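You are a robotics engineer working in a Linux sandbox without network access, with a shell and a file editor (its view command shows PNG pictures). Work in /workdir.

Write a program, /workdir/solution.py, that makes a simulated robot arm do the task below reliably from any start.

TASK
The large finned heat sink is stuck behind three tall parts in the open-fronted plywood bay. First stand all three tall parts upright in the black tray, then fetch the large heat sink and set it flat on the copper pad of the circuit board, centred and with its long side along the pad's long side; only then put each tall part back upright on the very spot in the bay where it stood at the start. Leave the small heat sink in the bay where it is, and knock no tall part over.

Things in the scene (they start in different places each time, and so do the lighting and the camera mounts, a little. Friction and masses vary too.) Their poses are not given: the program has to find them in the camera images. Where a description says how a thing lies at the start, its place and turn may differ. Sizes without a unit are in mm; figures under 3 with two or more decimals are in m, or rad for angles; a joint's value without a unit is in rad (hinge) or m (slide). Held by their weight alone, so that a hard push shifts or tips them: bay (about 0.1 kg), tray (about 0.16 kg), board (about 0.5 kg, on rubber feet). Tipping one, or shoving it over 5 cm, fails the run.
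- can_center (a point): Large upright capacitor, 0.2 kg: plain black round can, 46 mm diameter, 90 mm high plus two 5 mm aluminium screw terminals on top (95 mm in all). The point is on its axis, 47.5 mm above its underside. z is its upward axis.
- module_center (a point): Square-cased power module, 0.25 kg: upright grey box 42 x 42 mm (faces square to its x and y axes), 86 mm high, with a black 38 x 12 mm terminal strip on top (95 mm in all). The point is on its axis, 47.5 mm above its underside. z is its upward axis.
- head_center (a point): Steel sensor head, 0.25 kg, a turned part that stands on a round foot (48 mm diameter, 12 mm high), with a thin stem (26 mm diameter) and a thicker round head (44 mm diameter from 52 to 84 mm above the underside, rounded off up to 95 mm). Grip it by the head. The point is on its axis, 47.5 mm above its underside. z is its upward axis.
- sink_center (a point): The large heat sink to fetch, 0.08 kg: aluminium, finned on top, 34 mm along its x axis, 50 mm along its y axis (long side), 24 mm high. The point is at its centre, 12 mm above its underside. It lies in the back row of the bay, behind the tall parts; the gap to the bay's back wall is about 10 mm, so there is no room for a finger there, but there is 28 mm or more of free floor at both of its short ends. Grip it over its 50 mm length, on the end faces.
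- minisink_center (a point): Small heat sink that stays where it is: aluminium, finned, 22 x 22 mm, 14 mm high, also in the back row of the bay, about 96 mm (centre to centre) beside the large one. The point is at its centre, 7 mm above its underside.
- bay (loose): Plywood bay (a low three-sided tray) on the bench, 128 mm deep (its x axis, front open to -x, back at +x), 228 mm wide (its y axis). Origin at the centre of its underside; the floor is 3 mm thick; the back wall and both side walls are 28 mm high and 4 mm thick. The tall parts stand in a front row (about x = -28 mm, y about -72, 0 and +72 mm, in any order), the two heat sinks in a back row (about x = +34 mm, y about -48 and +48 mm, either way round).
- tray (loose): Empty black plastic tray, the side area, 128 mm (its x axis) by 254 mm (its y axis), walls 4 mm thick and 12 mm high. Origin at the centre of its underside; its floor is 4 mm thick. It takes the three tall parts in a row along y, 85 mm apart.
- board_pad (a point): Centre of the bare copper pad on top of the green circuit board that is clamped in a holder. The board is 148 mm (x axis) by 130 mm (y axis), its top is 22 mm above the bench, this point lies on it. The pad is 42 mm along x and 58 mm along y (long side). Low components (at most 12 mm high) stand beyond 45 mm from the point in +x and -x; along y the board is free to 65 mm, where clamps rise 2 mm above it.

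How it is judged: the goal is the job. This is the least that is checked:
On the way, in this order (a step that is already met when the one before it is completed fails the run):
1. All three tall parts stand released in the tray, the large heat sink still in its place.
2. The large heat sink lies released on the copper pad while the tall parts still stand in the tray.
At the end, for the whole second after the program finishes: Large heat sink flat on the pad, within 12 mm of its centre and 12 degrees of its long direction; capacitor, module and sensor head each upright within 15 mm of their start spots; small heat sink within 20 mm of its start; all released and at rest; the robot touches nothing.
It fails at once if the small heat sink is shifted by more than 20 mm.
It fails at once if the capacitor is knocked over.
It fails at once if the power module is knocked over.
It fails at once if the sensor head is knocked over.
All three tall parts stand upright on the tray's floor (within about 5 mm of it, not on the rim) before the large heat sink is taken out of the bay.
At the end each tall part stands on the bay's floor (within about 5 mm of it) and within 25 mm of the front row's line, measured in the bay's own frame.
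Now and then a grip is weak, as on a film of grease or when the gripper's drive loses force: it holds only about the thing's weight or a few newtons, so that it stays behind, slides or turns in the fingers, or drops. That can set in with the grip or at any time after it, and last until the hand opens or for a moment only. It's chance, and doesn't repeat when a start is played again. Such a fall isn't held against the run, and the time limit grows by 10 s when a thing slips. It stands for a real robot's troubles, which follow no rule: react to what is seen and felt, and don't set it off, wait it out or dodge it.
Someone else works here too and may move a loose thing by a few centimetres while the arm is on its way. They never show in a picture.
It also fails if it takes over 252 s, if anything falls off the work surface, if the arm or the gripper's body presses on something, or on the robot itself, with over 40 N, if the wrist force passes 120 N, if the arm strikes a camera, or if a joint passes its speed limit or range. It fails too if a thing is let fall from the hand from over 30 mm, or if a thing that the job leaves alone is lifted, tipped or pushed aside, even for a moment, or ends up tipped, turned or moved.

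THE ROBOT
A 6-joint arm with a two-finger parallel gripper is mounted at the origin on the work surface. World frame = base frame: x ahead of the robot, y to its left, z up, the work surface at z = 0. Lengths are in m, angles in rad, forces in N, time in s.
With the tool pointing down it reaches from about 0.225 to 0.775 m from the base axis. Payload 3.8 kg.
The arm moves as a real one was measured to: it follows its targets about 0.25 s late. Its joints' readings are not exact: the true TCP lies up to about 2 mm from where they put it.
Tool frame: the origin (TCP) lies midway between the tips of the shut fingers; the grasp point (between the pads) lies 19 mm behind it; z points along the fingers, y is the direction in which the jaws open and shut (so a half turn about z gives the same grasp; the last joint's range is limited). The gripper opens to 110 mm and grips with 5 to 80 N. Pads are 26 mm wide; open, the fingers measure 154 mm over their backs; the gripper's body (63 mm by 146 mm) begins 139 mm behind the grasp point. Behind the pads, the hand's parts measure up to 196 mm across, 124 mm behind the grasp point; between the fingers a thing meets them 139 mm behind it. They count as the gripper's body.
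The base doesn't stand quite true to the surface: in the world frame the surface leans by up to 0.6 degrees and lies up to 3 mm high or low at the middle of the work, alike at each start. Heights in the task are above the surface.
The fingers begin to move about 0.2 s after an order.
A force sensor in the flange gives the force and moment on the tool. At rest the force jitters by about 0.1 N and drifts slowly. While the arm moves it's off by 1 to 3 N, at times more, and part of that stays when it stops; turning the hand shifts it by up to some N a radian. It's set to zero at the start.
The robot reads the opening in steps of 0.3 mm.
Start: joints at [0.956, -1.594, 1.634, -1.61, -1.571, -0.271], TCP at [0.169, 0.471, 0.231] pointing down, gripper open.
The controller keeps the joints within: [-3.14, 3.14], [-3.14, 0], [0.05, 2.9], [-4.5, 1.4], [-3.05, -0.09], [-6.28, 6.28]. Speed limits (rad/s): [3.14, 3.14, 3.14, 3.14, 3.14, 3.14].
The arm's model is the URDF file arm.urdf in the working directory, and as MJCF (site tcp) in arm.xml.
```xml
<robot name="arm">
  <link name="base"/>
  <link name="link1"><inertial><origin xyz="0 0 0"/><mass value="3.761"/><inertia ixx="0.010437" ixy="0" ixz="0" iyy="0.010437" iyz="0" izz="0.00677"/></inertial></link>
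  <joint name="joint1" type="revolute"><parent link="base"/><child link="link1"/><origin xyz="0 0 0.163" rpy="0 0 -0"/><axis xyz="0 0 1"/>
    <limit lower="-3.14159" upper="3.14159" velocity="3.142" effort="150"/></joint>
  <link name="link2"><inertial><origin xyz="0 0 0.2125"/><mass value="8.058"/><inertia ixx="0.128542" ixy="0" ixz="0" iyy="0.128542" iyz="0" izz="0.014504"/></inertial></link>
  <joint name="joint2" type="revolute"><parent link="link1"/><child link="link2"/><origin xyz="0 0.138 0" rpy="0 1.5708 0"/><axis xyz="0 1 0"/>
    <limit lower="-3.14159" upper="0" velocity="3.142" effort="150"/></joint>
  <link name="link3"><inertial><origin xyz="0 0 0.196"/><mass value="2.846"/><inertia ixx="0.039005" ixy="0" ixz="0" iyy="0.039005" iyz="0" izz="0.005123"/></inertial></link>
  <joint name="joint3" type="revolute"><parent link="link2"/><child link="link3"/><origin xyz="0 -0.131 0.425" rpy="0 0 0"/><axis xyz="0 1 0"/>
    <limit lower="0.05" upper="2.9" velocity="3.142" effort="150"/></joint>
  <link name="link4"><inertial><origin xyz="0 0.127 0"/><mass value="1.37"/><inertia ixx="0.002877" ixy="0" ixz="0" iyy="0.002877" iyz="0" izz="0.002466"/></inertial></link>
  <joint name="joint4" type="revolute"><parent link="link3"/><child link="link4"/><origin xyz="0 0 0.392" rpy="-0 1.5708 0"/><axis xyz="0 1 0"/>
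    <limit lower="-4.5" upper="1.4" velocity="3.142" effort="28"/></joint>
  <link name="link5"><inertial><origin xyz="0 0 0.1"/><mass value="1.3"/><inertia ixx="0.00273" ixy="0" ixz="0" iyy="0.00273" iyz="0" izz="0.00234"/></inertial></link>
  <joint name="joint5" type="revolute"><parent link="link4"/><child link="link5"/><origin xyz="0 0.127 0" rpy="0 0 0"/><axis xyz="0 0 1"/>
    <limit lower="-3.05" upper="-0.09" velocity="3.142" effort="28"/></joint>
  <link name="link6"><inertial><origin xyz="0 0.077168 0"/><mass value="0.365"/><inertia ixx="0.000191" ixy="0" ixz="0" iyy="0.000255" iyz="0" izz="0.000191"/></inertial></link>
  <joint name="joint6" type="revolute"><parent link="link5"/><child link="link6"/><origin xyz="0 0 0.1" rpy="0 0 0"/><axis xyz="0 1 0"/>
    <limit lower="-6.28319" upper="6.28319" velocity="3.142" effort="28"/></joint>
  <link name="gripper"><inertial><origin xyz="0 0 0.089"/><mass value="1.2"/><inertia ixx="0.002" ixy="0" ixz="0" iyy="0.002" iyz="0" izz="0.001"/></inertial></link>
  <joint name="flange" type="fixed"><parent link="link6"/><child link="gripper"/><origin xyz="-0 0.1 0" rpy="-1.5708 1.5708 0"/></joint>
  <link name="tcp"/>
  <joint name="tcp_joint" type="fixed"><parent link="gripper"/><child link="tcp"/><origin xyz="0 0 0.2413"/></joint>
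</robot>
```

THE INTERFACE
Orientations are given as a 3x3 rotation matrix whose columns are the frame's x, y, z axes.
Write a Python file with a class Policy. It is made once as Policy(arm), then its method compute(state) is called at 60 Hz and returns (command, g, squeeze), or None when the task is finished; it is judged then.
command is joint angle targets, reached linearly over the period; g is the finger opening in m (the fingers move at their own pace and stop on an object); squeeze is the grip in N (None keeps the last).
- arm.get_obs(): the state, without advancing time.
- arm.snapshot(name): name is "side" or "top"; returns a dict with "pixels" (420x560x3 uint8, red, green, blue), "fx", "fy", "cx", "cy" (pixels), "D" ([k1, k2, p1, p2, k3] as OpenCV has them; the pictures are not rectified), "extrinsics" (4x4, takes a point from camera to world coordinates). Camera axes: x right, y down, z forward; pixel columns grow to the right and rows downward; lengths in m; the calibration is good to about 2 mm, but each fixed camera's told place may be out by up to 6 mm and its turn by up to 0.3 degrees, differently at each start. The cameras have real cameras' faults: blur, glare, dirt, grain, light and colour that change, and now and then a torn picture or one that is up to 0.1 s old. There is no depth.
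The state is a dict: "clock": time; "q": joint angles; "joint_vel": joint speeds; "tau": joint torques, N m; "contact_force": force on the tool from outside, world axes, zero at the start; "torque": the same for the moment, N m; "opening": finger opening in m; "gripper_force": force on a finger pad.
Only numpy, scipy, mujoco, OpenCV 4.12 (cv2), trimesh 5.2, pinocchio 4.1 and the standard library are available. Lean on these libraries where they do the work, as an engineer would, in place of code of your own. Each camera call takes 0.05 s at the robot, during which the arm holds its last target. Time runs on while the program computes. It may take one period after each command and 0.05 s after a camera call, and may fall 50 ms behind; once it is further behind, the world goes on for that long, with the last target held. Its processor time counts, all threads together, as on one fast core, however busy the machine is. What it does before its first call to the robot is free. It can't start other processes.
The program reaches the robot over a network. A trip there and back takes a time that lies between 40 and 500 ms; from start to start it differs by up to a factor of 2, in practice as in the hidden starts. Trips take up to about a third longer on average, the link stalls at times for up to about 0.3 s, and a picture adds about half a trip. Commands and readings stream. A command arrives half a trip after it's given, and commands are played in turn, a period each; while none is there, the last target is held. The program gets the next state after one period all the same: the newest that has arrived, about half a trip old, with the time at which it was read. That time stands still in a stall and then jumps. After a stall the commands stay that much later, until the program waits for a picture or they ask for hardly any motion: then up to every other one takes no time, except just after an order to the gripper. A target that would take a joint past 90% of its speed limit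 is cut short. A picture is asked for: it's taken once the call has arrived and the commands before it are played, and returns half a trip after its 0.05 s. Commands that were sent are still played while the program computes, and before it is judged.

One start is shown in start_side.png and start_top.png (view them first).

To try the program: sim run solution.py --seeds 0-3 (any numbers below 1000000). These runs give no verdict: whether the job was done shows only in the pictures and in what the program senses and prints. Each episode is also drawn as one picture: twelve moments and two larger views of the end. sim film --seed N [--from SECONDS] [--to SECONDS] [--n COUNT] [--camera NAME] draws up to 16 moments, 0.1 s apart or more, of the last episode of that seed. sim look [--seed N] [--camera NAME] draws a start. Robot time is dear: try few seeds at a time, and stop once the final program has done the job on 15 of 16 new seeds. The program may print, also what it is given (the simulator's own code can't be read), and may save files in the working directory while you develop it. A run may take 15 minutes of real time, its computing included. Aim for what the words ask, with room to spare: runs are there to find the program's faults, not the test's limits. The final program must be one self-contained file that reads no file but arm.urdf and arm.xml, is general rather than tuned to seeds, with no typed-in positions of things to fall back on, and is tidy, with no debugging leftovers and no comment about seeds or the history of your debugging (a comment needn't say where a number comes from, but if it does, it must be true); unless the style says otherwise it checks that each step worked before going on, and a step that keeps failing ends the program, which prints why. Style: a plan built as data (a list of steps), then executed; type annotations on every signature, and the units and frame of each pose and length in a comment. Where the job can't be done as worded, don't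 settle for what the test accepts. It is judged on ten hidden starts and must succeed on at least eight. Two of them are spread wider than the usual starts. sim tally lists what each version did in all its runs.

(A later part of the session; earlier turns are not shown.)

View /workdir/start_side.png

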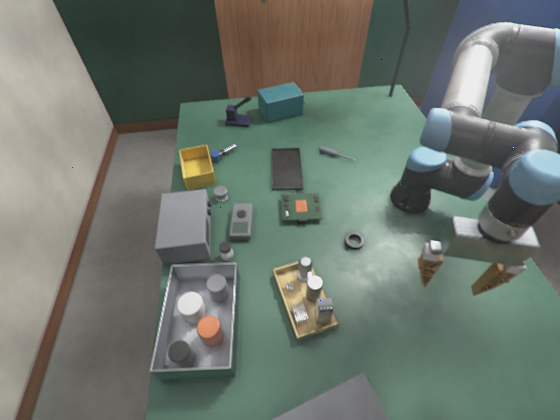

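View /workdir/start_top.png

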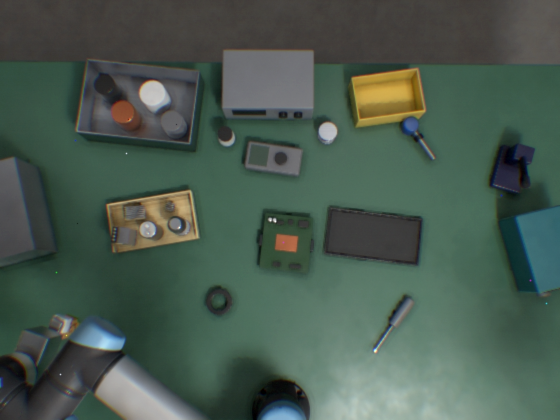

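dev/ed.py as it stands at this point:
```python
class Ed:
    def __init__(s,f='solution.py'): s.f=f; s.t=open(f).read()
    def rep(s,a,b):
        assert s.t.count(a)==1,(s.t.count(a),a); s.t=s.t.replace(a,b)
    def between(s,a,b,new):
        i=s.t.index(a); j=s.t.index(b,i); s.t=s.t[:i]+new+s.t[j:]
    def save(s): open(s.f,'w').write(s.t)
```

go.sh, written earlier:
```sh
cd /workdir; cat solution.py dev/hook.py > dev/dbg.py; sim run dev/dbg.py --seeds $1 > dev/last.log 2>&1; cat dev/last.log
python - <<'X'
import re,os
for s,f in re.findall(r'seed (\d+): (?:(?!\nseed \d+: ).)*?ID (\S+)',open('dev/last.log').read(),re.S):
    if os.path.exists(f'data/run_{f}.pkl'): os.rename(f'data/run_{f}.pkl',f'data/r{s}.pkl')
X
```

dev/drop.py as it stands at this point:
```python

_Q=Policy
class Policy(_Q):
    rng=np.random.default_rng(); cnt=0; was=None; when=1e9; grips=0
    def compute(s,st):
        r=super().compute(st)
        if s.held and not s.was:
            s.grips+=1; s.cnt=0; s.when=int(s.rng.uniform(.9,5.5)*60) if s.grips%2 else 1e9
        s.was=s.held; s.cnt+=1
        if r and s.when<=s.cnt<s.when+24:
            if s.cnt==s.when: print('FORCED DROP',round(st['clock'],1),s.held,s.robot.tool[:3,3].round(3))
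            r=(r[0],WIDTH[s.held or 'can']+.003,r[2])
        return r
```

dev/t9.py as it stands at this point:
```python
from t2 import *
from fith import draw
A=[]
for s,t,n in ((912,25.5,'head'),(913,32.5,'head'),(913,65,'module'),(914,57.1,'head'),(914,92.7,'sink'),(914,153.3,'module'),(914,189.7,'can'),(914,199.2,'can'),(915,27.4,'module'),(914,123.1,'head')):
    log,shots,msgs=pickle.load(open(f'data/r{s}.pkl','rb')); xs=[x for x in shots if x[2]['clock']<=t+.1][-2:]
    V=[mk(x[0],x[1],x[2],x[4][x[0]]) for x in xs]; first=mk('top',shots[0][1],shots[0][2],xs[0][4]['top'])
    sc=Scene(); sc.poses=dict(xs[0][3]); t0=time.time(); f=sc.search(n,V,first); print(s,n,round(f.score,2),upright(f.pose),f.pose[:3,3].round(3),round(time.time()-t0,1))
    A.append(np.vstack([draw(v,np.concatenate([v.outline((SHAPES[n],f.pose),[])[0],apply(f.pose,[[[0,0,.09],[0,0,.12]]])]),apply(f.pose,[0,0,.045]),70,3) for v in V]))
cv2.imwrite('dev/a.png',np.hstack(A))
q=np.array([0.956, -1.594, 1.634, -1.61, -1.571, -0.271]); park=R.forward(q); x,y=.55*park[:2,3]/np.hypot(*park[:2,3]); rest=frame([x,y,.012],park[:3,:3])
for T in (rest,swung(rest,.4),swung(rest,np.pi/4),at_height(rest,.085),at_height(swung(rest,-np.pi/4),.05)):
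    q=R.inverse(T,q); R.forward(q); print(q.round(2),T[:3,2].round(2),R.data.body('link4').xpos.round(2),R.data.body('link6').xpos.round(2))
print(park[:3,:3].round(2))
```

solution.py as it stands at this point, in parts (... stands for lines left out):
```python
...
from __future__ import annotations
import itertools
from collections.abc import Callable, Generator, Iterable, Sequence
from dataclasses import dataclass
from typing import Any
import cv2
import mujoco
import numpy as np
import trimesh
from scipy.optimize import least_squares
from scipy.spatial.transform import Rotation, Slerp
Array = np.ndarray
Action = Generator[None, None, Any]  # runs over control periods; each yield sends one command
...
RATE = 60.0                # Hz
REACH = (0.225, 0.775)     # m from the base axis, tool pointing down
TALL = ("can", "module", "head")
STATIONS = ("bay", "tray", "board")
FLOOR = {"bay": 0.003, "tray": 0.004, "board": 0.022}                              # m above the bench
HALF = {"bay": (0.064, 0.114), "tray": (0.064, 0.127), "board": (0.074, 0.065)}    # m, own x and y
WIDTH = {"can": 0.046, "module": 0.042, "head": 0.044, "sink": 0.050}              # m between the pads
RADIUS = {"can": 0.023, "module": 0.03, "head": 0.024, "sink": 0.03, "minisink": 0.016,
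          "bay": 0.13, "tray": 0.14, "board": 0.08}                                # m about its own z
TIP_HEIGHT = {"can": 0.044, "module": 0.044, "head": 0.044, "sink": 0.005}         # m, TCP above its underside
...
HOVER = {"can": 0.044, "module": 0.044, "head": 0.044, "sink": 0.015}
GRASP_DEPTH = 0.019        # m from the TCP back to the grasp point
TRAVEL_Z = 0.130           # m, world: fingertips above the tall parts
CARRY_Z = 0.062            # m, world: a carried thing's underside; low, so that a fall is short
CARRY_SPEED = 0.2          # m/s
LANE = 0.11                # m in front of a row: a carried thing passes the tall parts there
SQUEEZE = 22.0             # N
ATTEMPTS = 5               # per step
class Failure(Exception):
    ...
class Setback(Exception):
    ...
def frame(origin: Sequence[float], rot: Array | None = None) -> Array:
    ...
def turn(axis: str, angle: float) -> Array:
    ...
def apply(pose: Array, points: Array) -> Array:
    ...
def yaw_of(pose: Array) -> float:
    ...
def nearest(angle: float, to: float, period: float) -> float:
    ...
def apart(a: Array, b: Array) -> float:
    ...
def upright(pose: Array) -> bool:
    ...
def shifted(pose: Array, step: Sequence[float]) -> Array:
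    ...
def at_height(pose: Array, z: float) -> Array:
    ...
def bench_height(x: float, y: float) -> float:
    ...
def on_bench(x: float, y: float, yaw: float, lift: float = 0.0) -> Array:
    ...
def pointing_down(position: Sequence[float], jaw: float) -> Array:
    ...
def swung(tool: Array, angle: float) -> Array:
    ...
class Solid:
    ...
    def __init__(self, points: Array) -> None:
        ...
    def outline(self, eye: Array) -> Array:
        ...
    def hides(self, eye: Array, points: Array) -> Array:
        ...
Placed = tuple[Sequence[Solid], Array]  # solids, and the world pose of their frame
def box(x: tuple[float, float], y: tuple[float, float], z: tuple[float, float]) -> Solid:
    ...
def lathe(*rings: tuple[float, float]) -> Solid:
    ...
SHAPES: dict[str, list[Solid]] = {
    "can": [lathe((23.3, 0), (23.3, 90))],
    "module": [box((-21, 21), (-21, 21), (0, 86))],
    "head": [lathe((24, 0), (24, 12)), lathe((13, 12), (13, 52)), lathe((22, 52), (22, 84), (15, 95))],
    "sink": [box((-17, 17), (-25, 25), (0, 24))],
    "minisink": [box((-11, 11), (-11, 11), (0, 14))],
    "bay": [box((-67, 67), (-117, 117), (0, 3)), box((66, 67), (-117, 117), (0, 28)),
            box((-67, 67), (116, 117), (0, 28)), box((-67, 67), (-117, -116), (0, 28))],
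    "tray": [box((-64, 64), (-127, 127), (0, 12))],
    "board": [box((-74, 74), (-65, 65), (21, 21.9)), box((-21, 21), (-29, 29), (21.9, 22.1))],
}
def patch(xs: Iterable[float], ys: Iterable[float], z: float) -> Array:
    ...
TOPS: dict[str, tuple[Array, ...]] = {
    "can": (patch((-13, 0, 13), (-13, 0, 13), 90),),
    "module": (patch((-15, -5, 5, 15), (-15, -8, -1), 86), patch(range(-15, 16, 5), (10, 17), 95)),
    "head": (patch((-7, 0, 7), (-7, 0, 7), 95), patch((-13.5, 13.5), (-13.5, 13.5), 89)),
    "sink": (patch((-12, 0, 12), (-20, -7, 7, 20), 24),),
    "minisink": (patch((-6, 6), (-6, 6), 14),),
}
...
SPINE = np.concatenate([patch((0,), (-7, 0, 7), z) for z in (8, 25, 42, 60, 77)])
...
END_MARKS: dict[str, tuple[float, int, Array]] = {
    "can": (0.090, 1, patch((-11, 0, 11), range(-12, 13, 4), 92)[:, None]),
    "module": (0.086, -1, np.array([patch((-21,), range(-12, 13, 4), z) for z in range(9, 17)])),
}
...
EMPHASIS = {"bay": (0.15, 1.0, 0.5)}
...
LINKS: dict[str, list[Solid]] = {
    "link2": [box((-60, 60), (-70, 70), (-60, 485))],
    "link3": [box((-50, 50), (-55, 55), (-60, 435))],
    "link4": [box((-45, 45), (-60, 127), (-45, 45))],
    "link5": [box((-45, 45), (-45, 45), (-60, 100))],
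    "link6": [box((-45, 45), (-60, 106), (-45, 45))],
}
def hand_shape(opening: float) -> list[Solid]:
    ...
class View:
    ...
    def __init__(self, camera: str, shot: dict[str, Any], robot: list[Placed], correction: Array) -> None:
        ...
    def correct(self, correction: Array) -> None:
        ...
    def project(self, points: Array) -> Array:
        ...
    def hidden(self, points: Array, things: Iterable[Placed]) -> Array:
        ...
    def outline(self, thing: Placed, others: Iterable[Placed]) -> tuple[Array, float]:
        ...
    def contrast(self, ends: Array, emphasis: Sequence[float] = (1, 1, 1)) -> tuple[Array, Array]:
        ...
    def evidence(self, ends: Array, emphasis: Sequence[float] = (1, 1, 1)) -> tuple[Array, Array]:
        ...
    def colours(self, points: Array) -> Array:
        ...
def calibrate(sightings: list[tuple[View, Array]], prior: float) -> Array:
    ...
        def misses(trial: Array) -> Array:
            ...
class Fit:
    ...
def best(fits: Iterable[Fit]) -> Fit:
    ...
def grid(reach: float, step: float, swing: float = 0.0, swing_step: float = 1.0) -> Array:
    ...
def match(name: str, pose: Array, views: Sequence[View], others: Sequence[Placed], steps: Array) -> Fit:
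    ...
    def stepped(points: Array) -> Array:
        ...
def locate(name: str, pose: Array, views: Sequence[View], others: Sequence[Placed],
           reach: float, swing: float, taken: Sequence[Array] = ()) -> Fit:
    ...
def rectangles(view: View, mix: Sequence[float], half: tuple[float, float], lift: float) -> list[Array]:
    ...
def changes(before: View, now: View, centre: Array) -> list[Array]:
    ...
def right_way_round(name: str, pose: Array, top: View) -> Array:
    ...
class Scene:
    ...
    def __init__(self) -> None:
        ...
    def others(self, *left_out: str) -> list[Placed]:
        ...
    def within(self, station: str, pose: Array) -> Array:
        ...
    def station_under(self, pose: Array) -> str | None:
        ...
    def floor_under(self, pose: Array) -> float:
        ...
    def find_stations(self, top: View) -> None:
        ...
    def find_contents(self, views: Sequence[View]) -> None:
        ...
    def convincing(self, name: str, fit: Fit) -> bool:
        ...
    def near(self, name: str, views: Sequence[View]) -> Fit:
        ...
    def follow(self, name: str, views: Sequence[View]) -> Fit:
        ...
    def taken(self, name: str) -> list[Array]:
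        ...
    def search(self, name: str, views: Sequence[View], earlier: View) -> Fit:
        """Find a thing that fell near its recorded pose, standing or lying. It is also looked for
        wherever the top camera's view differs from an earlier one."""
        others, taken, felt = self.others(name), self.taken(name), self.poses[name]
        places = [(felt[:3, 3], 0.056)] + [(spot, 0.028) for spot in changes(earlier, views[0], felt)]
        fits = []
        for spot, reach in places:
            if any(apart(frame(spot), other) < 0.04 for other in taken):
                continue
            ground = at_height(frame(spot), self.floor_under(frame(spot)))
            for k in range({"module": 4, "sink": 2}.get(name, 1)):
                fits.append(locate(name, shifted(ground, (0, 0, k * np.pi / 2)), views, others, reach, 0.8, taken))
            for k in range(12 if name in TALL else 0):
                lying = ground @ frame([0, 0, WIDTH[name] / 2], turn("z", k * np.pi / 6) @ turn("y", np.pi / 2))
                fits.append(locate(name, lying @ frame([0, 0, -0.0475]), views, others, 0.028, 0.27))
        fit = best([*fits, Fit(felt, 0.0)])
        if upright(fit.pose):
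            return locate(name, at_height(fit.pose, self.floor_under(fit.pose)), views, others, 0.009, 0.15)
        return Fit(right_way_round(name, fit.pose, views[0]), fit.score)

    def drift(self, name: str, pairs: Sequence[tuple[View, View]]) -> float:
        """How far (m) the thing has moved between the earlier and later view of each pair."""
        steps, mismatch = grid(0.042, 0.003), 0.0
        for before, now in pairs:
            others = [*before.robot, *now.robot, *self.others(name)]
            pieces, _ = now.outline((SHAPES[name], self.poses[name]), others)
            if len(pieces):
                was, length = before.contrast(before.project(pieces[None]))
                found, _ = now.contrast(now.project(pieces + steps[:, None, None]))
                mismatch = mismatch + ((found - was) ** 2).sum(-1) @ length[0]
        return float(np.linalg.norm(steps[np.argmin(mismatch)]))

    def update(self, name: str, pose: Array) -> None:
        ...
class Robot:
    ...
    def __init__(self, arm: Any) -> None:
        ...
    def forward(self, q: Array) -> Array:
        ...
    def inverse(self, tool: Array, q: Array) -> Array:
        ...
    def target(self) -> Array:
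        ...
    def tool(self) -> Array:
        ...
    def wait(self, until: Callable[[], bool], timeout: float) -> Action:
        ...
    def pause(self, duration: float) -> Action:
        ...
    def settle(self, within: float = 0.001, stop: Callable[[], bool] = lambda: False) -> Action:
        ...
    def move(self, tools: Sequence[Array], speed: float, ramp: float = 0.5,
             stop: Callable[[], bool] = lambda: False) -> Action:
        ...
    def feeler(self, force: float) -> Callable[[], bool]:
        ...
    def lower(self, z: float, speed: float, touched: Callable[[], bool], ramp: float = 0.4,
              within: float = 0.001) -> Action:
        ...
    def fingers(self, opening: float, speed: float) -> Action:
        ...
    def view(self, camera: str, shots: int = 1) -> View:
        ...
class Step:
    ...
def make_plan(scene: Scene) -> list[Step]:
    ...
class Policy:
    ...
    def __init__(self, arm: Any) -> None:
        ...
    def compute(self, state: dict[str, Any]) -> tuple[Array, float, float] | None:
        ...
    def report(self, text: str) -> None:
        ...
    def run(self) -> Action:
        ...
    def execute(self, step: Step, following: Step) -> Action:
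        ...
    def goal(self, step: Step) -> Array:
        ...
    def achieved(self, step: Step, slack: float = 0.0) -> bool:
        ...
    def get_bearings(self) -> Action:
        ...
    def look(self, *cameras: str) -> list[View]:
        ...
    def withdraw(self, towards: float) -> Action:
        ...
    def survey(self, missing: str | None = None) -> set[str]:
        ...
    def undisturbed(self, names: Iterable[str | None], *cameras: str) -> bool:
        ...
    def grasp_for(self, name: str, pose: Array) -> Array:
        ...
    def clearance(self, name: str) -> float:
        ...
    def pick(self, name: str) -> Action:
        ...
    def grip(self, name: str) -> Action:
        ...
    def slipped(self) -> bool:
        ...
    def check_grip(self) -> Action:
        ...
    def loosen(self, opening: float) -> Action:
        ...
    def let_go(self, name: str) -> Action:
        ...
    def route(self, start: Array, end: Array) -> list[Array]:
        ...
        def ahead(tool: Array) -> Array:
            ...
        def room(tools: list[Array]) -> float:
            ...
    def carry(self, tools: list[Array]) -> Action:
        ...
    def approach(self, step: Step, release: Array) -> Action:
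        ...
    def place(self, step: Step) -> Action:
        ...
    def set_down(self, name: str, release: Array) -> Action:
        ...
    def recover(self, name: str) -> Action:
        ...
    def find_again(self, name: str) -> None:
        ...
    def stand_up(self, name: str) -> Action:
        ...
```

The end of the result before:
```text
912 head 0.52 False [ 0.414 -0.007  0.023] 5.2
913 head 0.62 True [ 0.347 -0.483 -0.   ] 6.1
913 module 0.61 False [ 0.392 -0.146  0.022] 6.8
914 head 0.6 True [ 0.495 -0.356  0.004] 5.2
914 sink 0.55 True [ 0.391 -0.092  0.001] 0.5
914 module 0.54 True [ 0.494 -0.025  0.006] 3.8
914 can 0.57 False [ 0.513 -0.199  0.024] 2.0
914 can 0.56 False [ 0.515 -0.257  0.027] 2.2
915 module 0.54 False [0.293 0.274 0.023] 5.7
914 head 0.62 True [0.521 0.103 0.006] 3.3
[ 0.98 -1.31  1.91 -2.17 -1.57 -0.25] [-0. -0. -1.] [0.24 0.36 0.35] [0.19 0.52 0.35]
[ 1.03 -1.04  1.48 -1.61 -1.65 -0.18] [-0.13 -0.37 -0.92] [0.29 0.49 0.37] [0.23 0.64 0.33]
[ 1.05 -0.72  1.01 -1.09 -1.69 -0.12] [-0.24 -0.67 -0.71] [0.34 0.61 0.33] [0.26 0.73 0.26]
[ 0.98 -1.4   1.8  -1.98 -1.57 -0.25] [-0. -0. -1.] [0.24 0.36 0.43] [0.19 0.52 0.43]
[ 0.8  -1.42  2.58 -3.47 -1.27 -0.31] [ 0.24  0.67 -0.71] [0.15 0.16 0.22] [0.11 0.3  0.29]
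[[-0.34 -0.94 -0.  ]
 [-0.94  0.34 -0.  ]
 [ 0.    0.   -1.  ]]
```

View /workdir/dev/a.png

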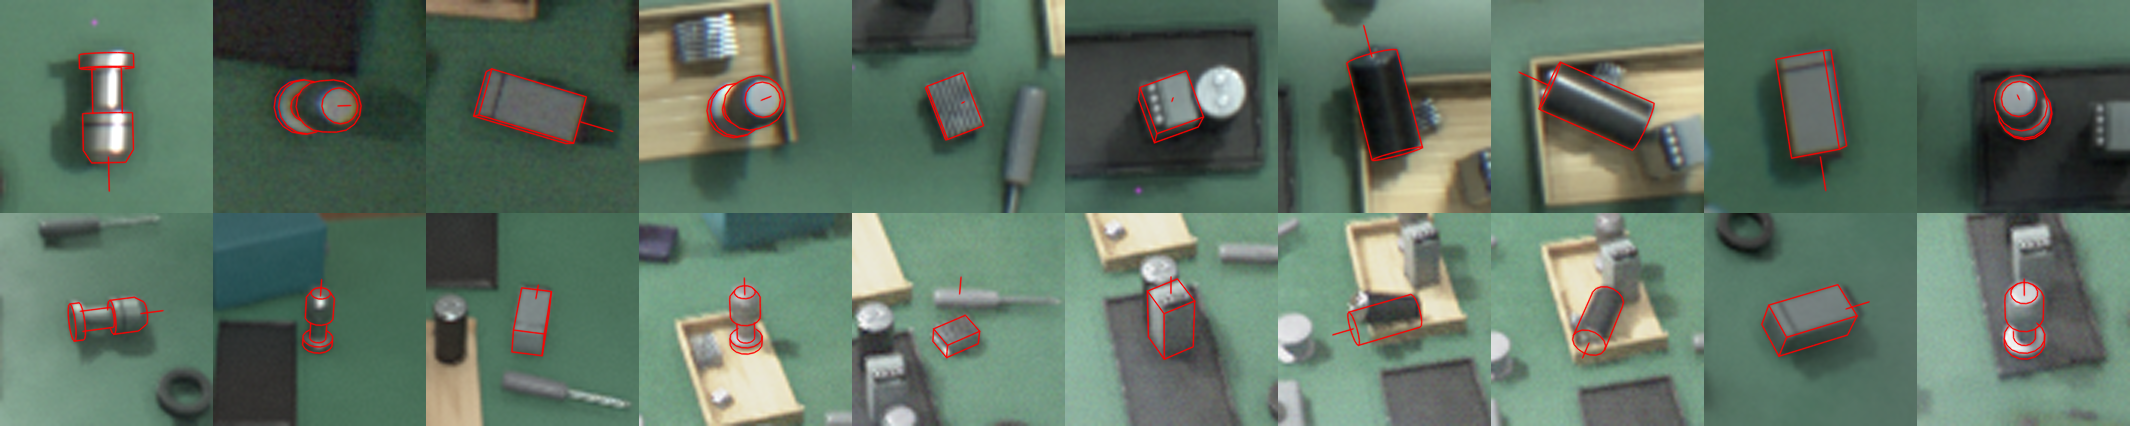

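```bash
cd /workdir; python - <<'E'
import sys; sys.path.insert(0,'dev')
from ed import Ed
e=Ed(); rep,between=e.rep,e.between
between('        fits = []\n        for spot, reach in places','    def drift(','''        grounds = [(at_height(frame(spot), self.floor_under(frame(spot))), reach) for spot, reach in places
                   if spot is places[0][0] or all(apart(frame(spot), other) > 0.04 for other in taken)]
        rough = best(locate(name, shifted(ground, (0, 0, k * np.pi / 2)), views[:1], others, reach, 0.8, taken)
                     for ground, reach in grounds for k in range({"module": 4, "sink": 2}.get(name, 1)))
        standing = locate(name, at_height(rough.pose, self.floor_under(rough.pose)), views, others, 0.009, 0.15)
        if name not in TALL or standing.score > 0.95 * self.first_scores[name]:
            return standing
        on_side = frame([0, 0, WIDTH[name] / 2], turn("y", np.pi / 2)) @ frame([0, 0, -0.0475])
        rough = best(locate(name, shifted(ground, (0, 0, k * np.pi / 6)) @ on_side, views[:1], others, 0.028, 0.27)
                     for ground, _ in grounds for k in range(12))
        lying = locate(name, rough.pose, views, others, 0.003, 0.05)
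        return best([standing, Fit(right_way_round(name, lying.pose, views[0]), lying.score)])

''')
rep('''        places = [(felt[:3, 3], 0.056)] + [(spot, 0.028) for spot in changes(earlier, views[0], felt)]
''','''        places = [(frame(felt[:3, 3]), 0.056)]
        places += [(frame(spot), 0.028) for spot in changes(earlier, views[0], felt)
                   if all(apart(frame(spot), other) > 0.04 for other in taken)]
''')
between('        grounds = [(at_height(frame(spot)','        rough = best(locate(name, shifted(ground, (0, 0, k * np.pi / 2))','''        grounds = [(at_height(place, self.floor_under(place)), reach) for place, reach in places]
''')
e.save()
E
sed -i "s/sc=Scene(); sc.poses=dict(xs\[0\]\[3\]);/sc=Scene(); sc.poses=dict(xs[0][3]); sc.first_scores={n:.57};/" dev/t9.py; OMP_NUM_THREADS=1 python dev/t9.py | head -10
python - <<'E'
t=open('/workdir/dev/drop.py').read()
t=t.replace("s.grips+=1; s.cnt=0; s.when=int(s.rng.uniform(.9,5.5)*60) if s.grips%2 else 1e9","s.cnt=0; s.when=1e9 if s.held in s.did else int(s.rng.uniform(2.3,3.6)*60); s.did=s.did+(s.held,)").replace("grips=0","did=()")
open('/workdir/dev/drop.py','w').write(t)
E
bash dev/go.sh 12-15 dev/drop.py
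```

```text
912 head 0.52 False [ 0.414 -0.007  0.023] 2.5
913 head 0.62 True [ 0.347 -0.483 -0.   ] 0.1
913 module 0.61 False [ 0.392 -0.146  0.022] 2.9
914 head 0.6 True [ 0.495 -0.356  0.004] 0.1
914 sink 0.55 True [ 0.391 -0.092  0.001] 0.3
914 module 0.54 True [ 0.495 -0.029  0.006] 2.1
914 can 0.58 False [ 0.512 -0.198  0.024] 1.1
914 can 0.55 False [ 0.517 -0.257  0.027] 1.4
915 module 0.54 False [0.293 0.273 0.023] 3.0
914 head 0.62 True [0.521 0.103 0.006] 0.1
seed 12: ran (192.36 s, 5.91 s of it while the program computed)
  peaks (forces smoothed over 0.04 s; joint_speed as a share of its limit): {'wrist_N': 19.23, 'joint_speed': 0.73}
  printed:
    ID 1799223837_7266
    FORCED DROP 20.3 head [0.514 0.017 0.106]
    [ 22.7 s] head: it slipped out of the fingers
    [ 44.2 s] the head is seen 1.9 mm from its spot on the tray
    FORCED DROP 51.6 module [ 0.508 -0.059  0.106]
    [ 54.0 s] module: it slipped out of the fingers
    [ 57.2 s] the module lies on its side; standing it up
    [109.6 s] the module is seen 1.6 mm from its spot on the tray
    FORCED DROP 117.3 can [ 0.467 -0.224  0.106]
    [120.1 s] can: it slipped out of the fingers
    [123.5 s] the can lies on its side; standing it up
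    [175.9 s] the can is seen 1.4 mm from its spot on the tray
    FORCED DROP 185.3 sink [0.52  0.166 0.067]
    [187.8 s] sink: it slipped out of the fingers
    [190.3 s] stopped: the sink is not to be seen near where it was last felt
seed 13: ran (103.59 s, 5.34 s of it while the program computed)
  peaks (forces smoothed over 0.04 s; joint_speed as a share of its limit): {'wrist_N': 19.05, 'joint_speed': 0.63}; upsets: ['tray was moved 32 mm at 8.3 s']
  printed:
    ID 1799223838_7268
    FORCED DROP 23.7 head [ 0.393 -0.069  0.106]
    [ 26.6 s] head: it slipped out of the fingers
    [ 48.8 s] the head is seen 1.8 mm from its spot on the tray
    FORCED DROP 57.1 module [ 0.385 -0.133  0.106]
    [ 59.7 s] module: it slipped out of the fingers
    [ 63.4 s] the module lies on its side; standing it up
    [ 97.9 s] module: it is not seen standing
    [100.8 s] stopped: the module is not to be seen near where it was last felt
seed 14: stopped at 79.50 s: the force at the wrist passed 120 N (79.5 s, 3.34 s of it while the program computed)
  peaks (forces smoothed over 0.04 s; joint_speed as a share of its limit): {'wrist_N': 121.85, 'joint_speed': 0.68}
  printed:
    ID 1799223837_7269
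    FORCED DROP 20.9 can [ 0.389 -0.213  0.106]
    [ 23.8 s] can: it slipped out of the fingers
    [ 26.8 s] the can lies on its side; standing it up
    [ 76.3 s] the can is seen 52.2 mm from its spot on the tray
seed 15: ran (97.22 s, 4.85 s of it while the program computed)
  peaks (forces smoothed over 0.04 s; joint_speed as a share of its limit): {'wrist_N': 21.89, 'joint_speed': 0.73}
  printed:
    ID 1799223837_7270
    FORCED DROP 22.3 module [0.404 0.33  0.106]
    [ 25.0 s] module: it slipped out of the fingers
    [ 27.8 s] the module lies on its side; standing it up
    [ 80.7 s] the module is seen 1.5 mm from its spot on the tray
    FORCED DROP 88.5 can [0.359 0.265 0.106]
    [ 91.3 s] can: it slipped out of the fingers
    [ 94.3 s] stopped: the can is not to be seen near where it was last felt
seed 12 drawn, picture: /workdir/pics/film_50_12.png
seed 13 drawn, picture: /workdir/pics/film_50_13.png
seed 14 drawn, picture: /workdir/pics/film_50_14.png
seed 15 drawn, picture: /workdir/pics/film_50_15.png
4 run
```

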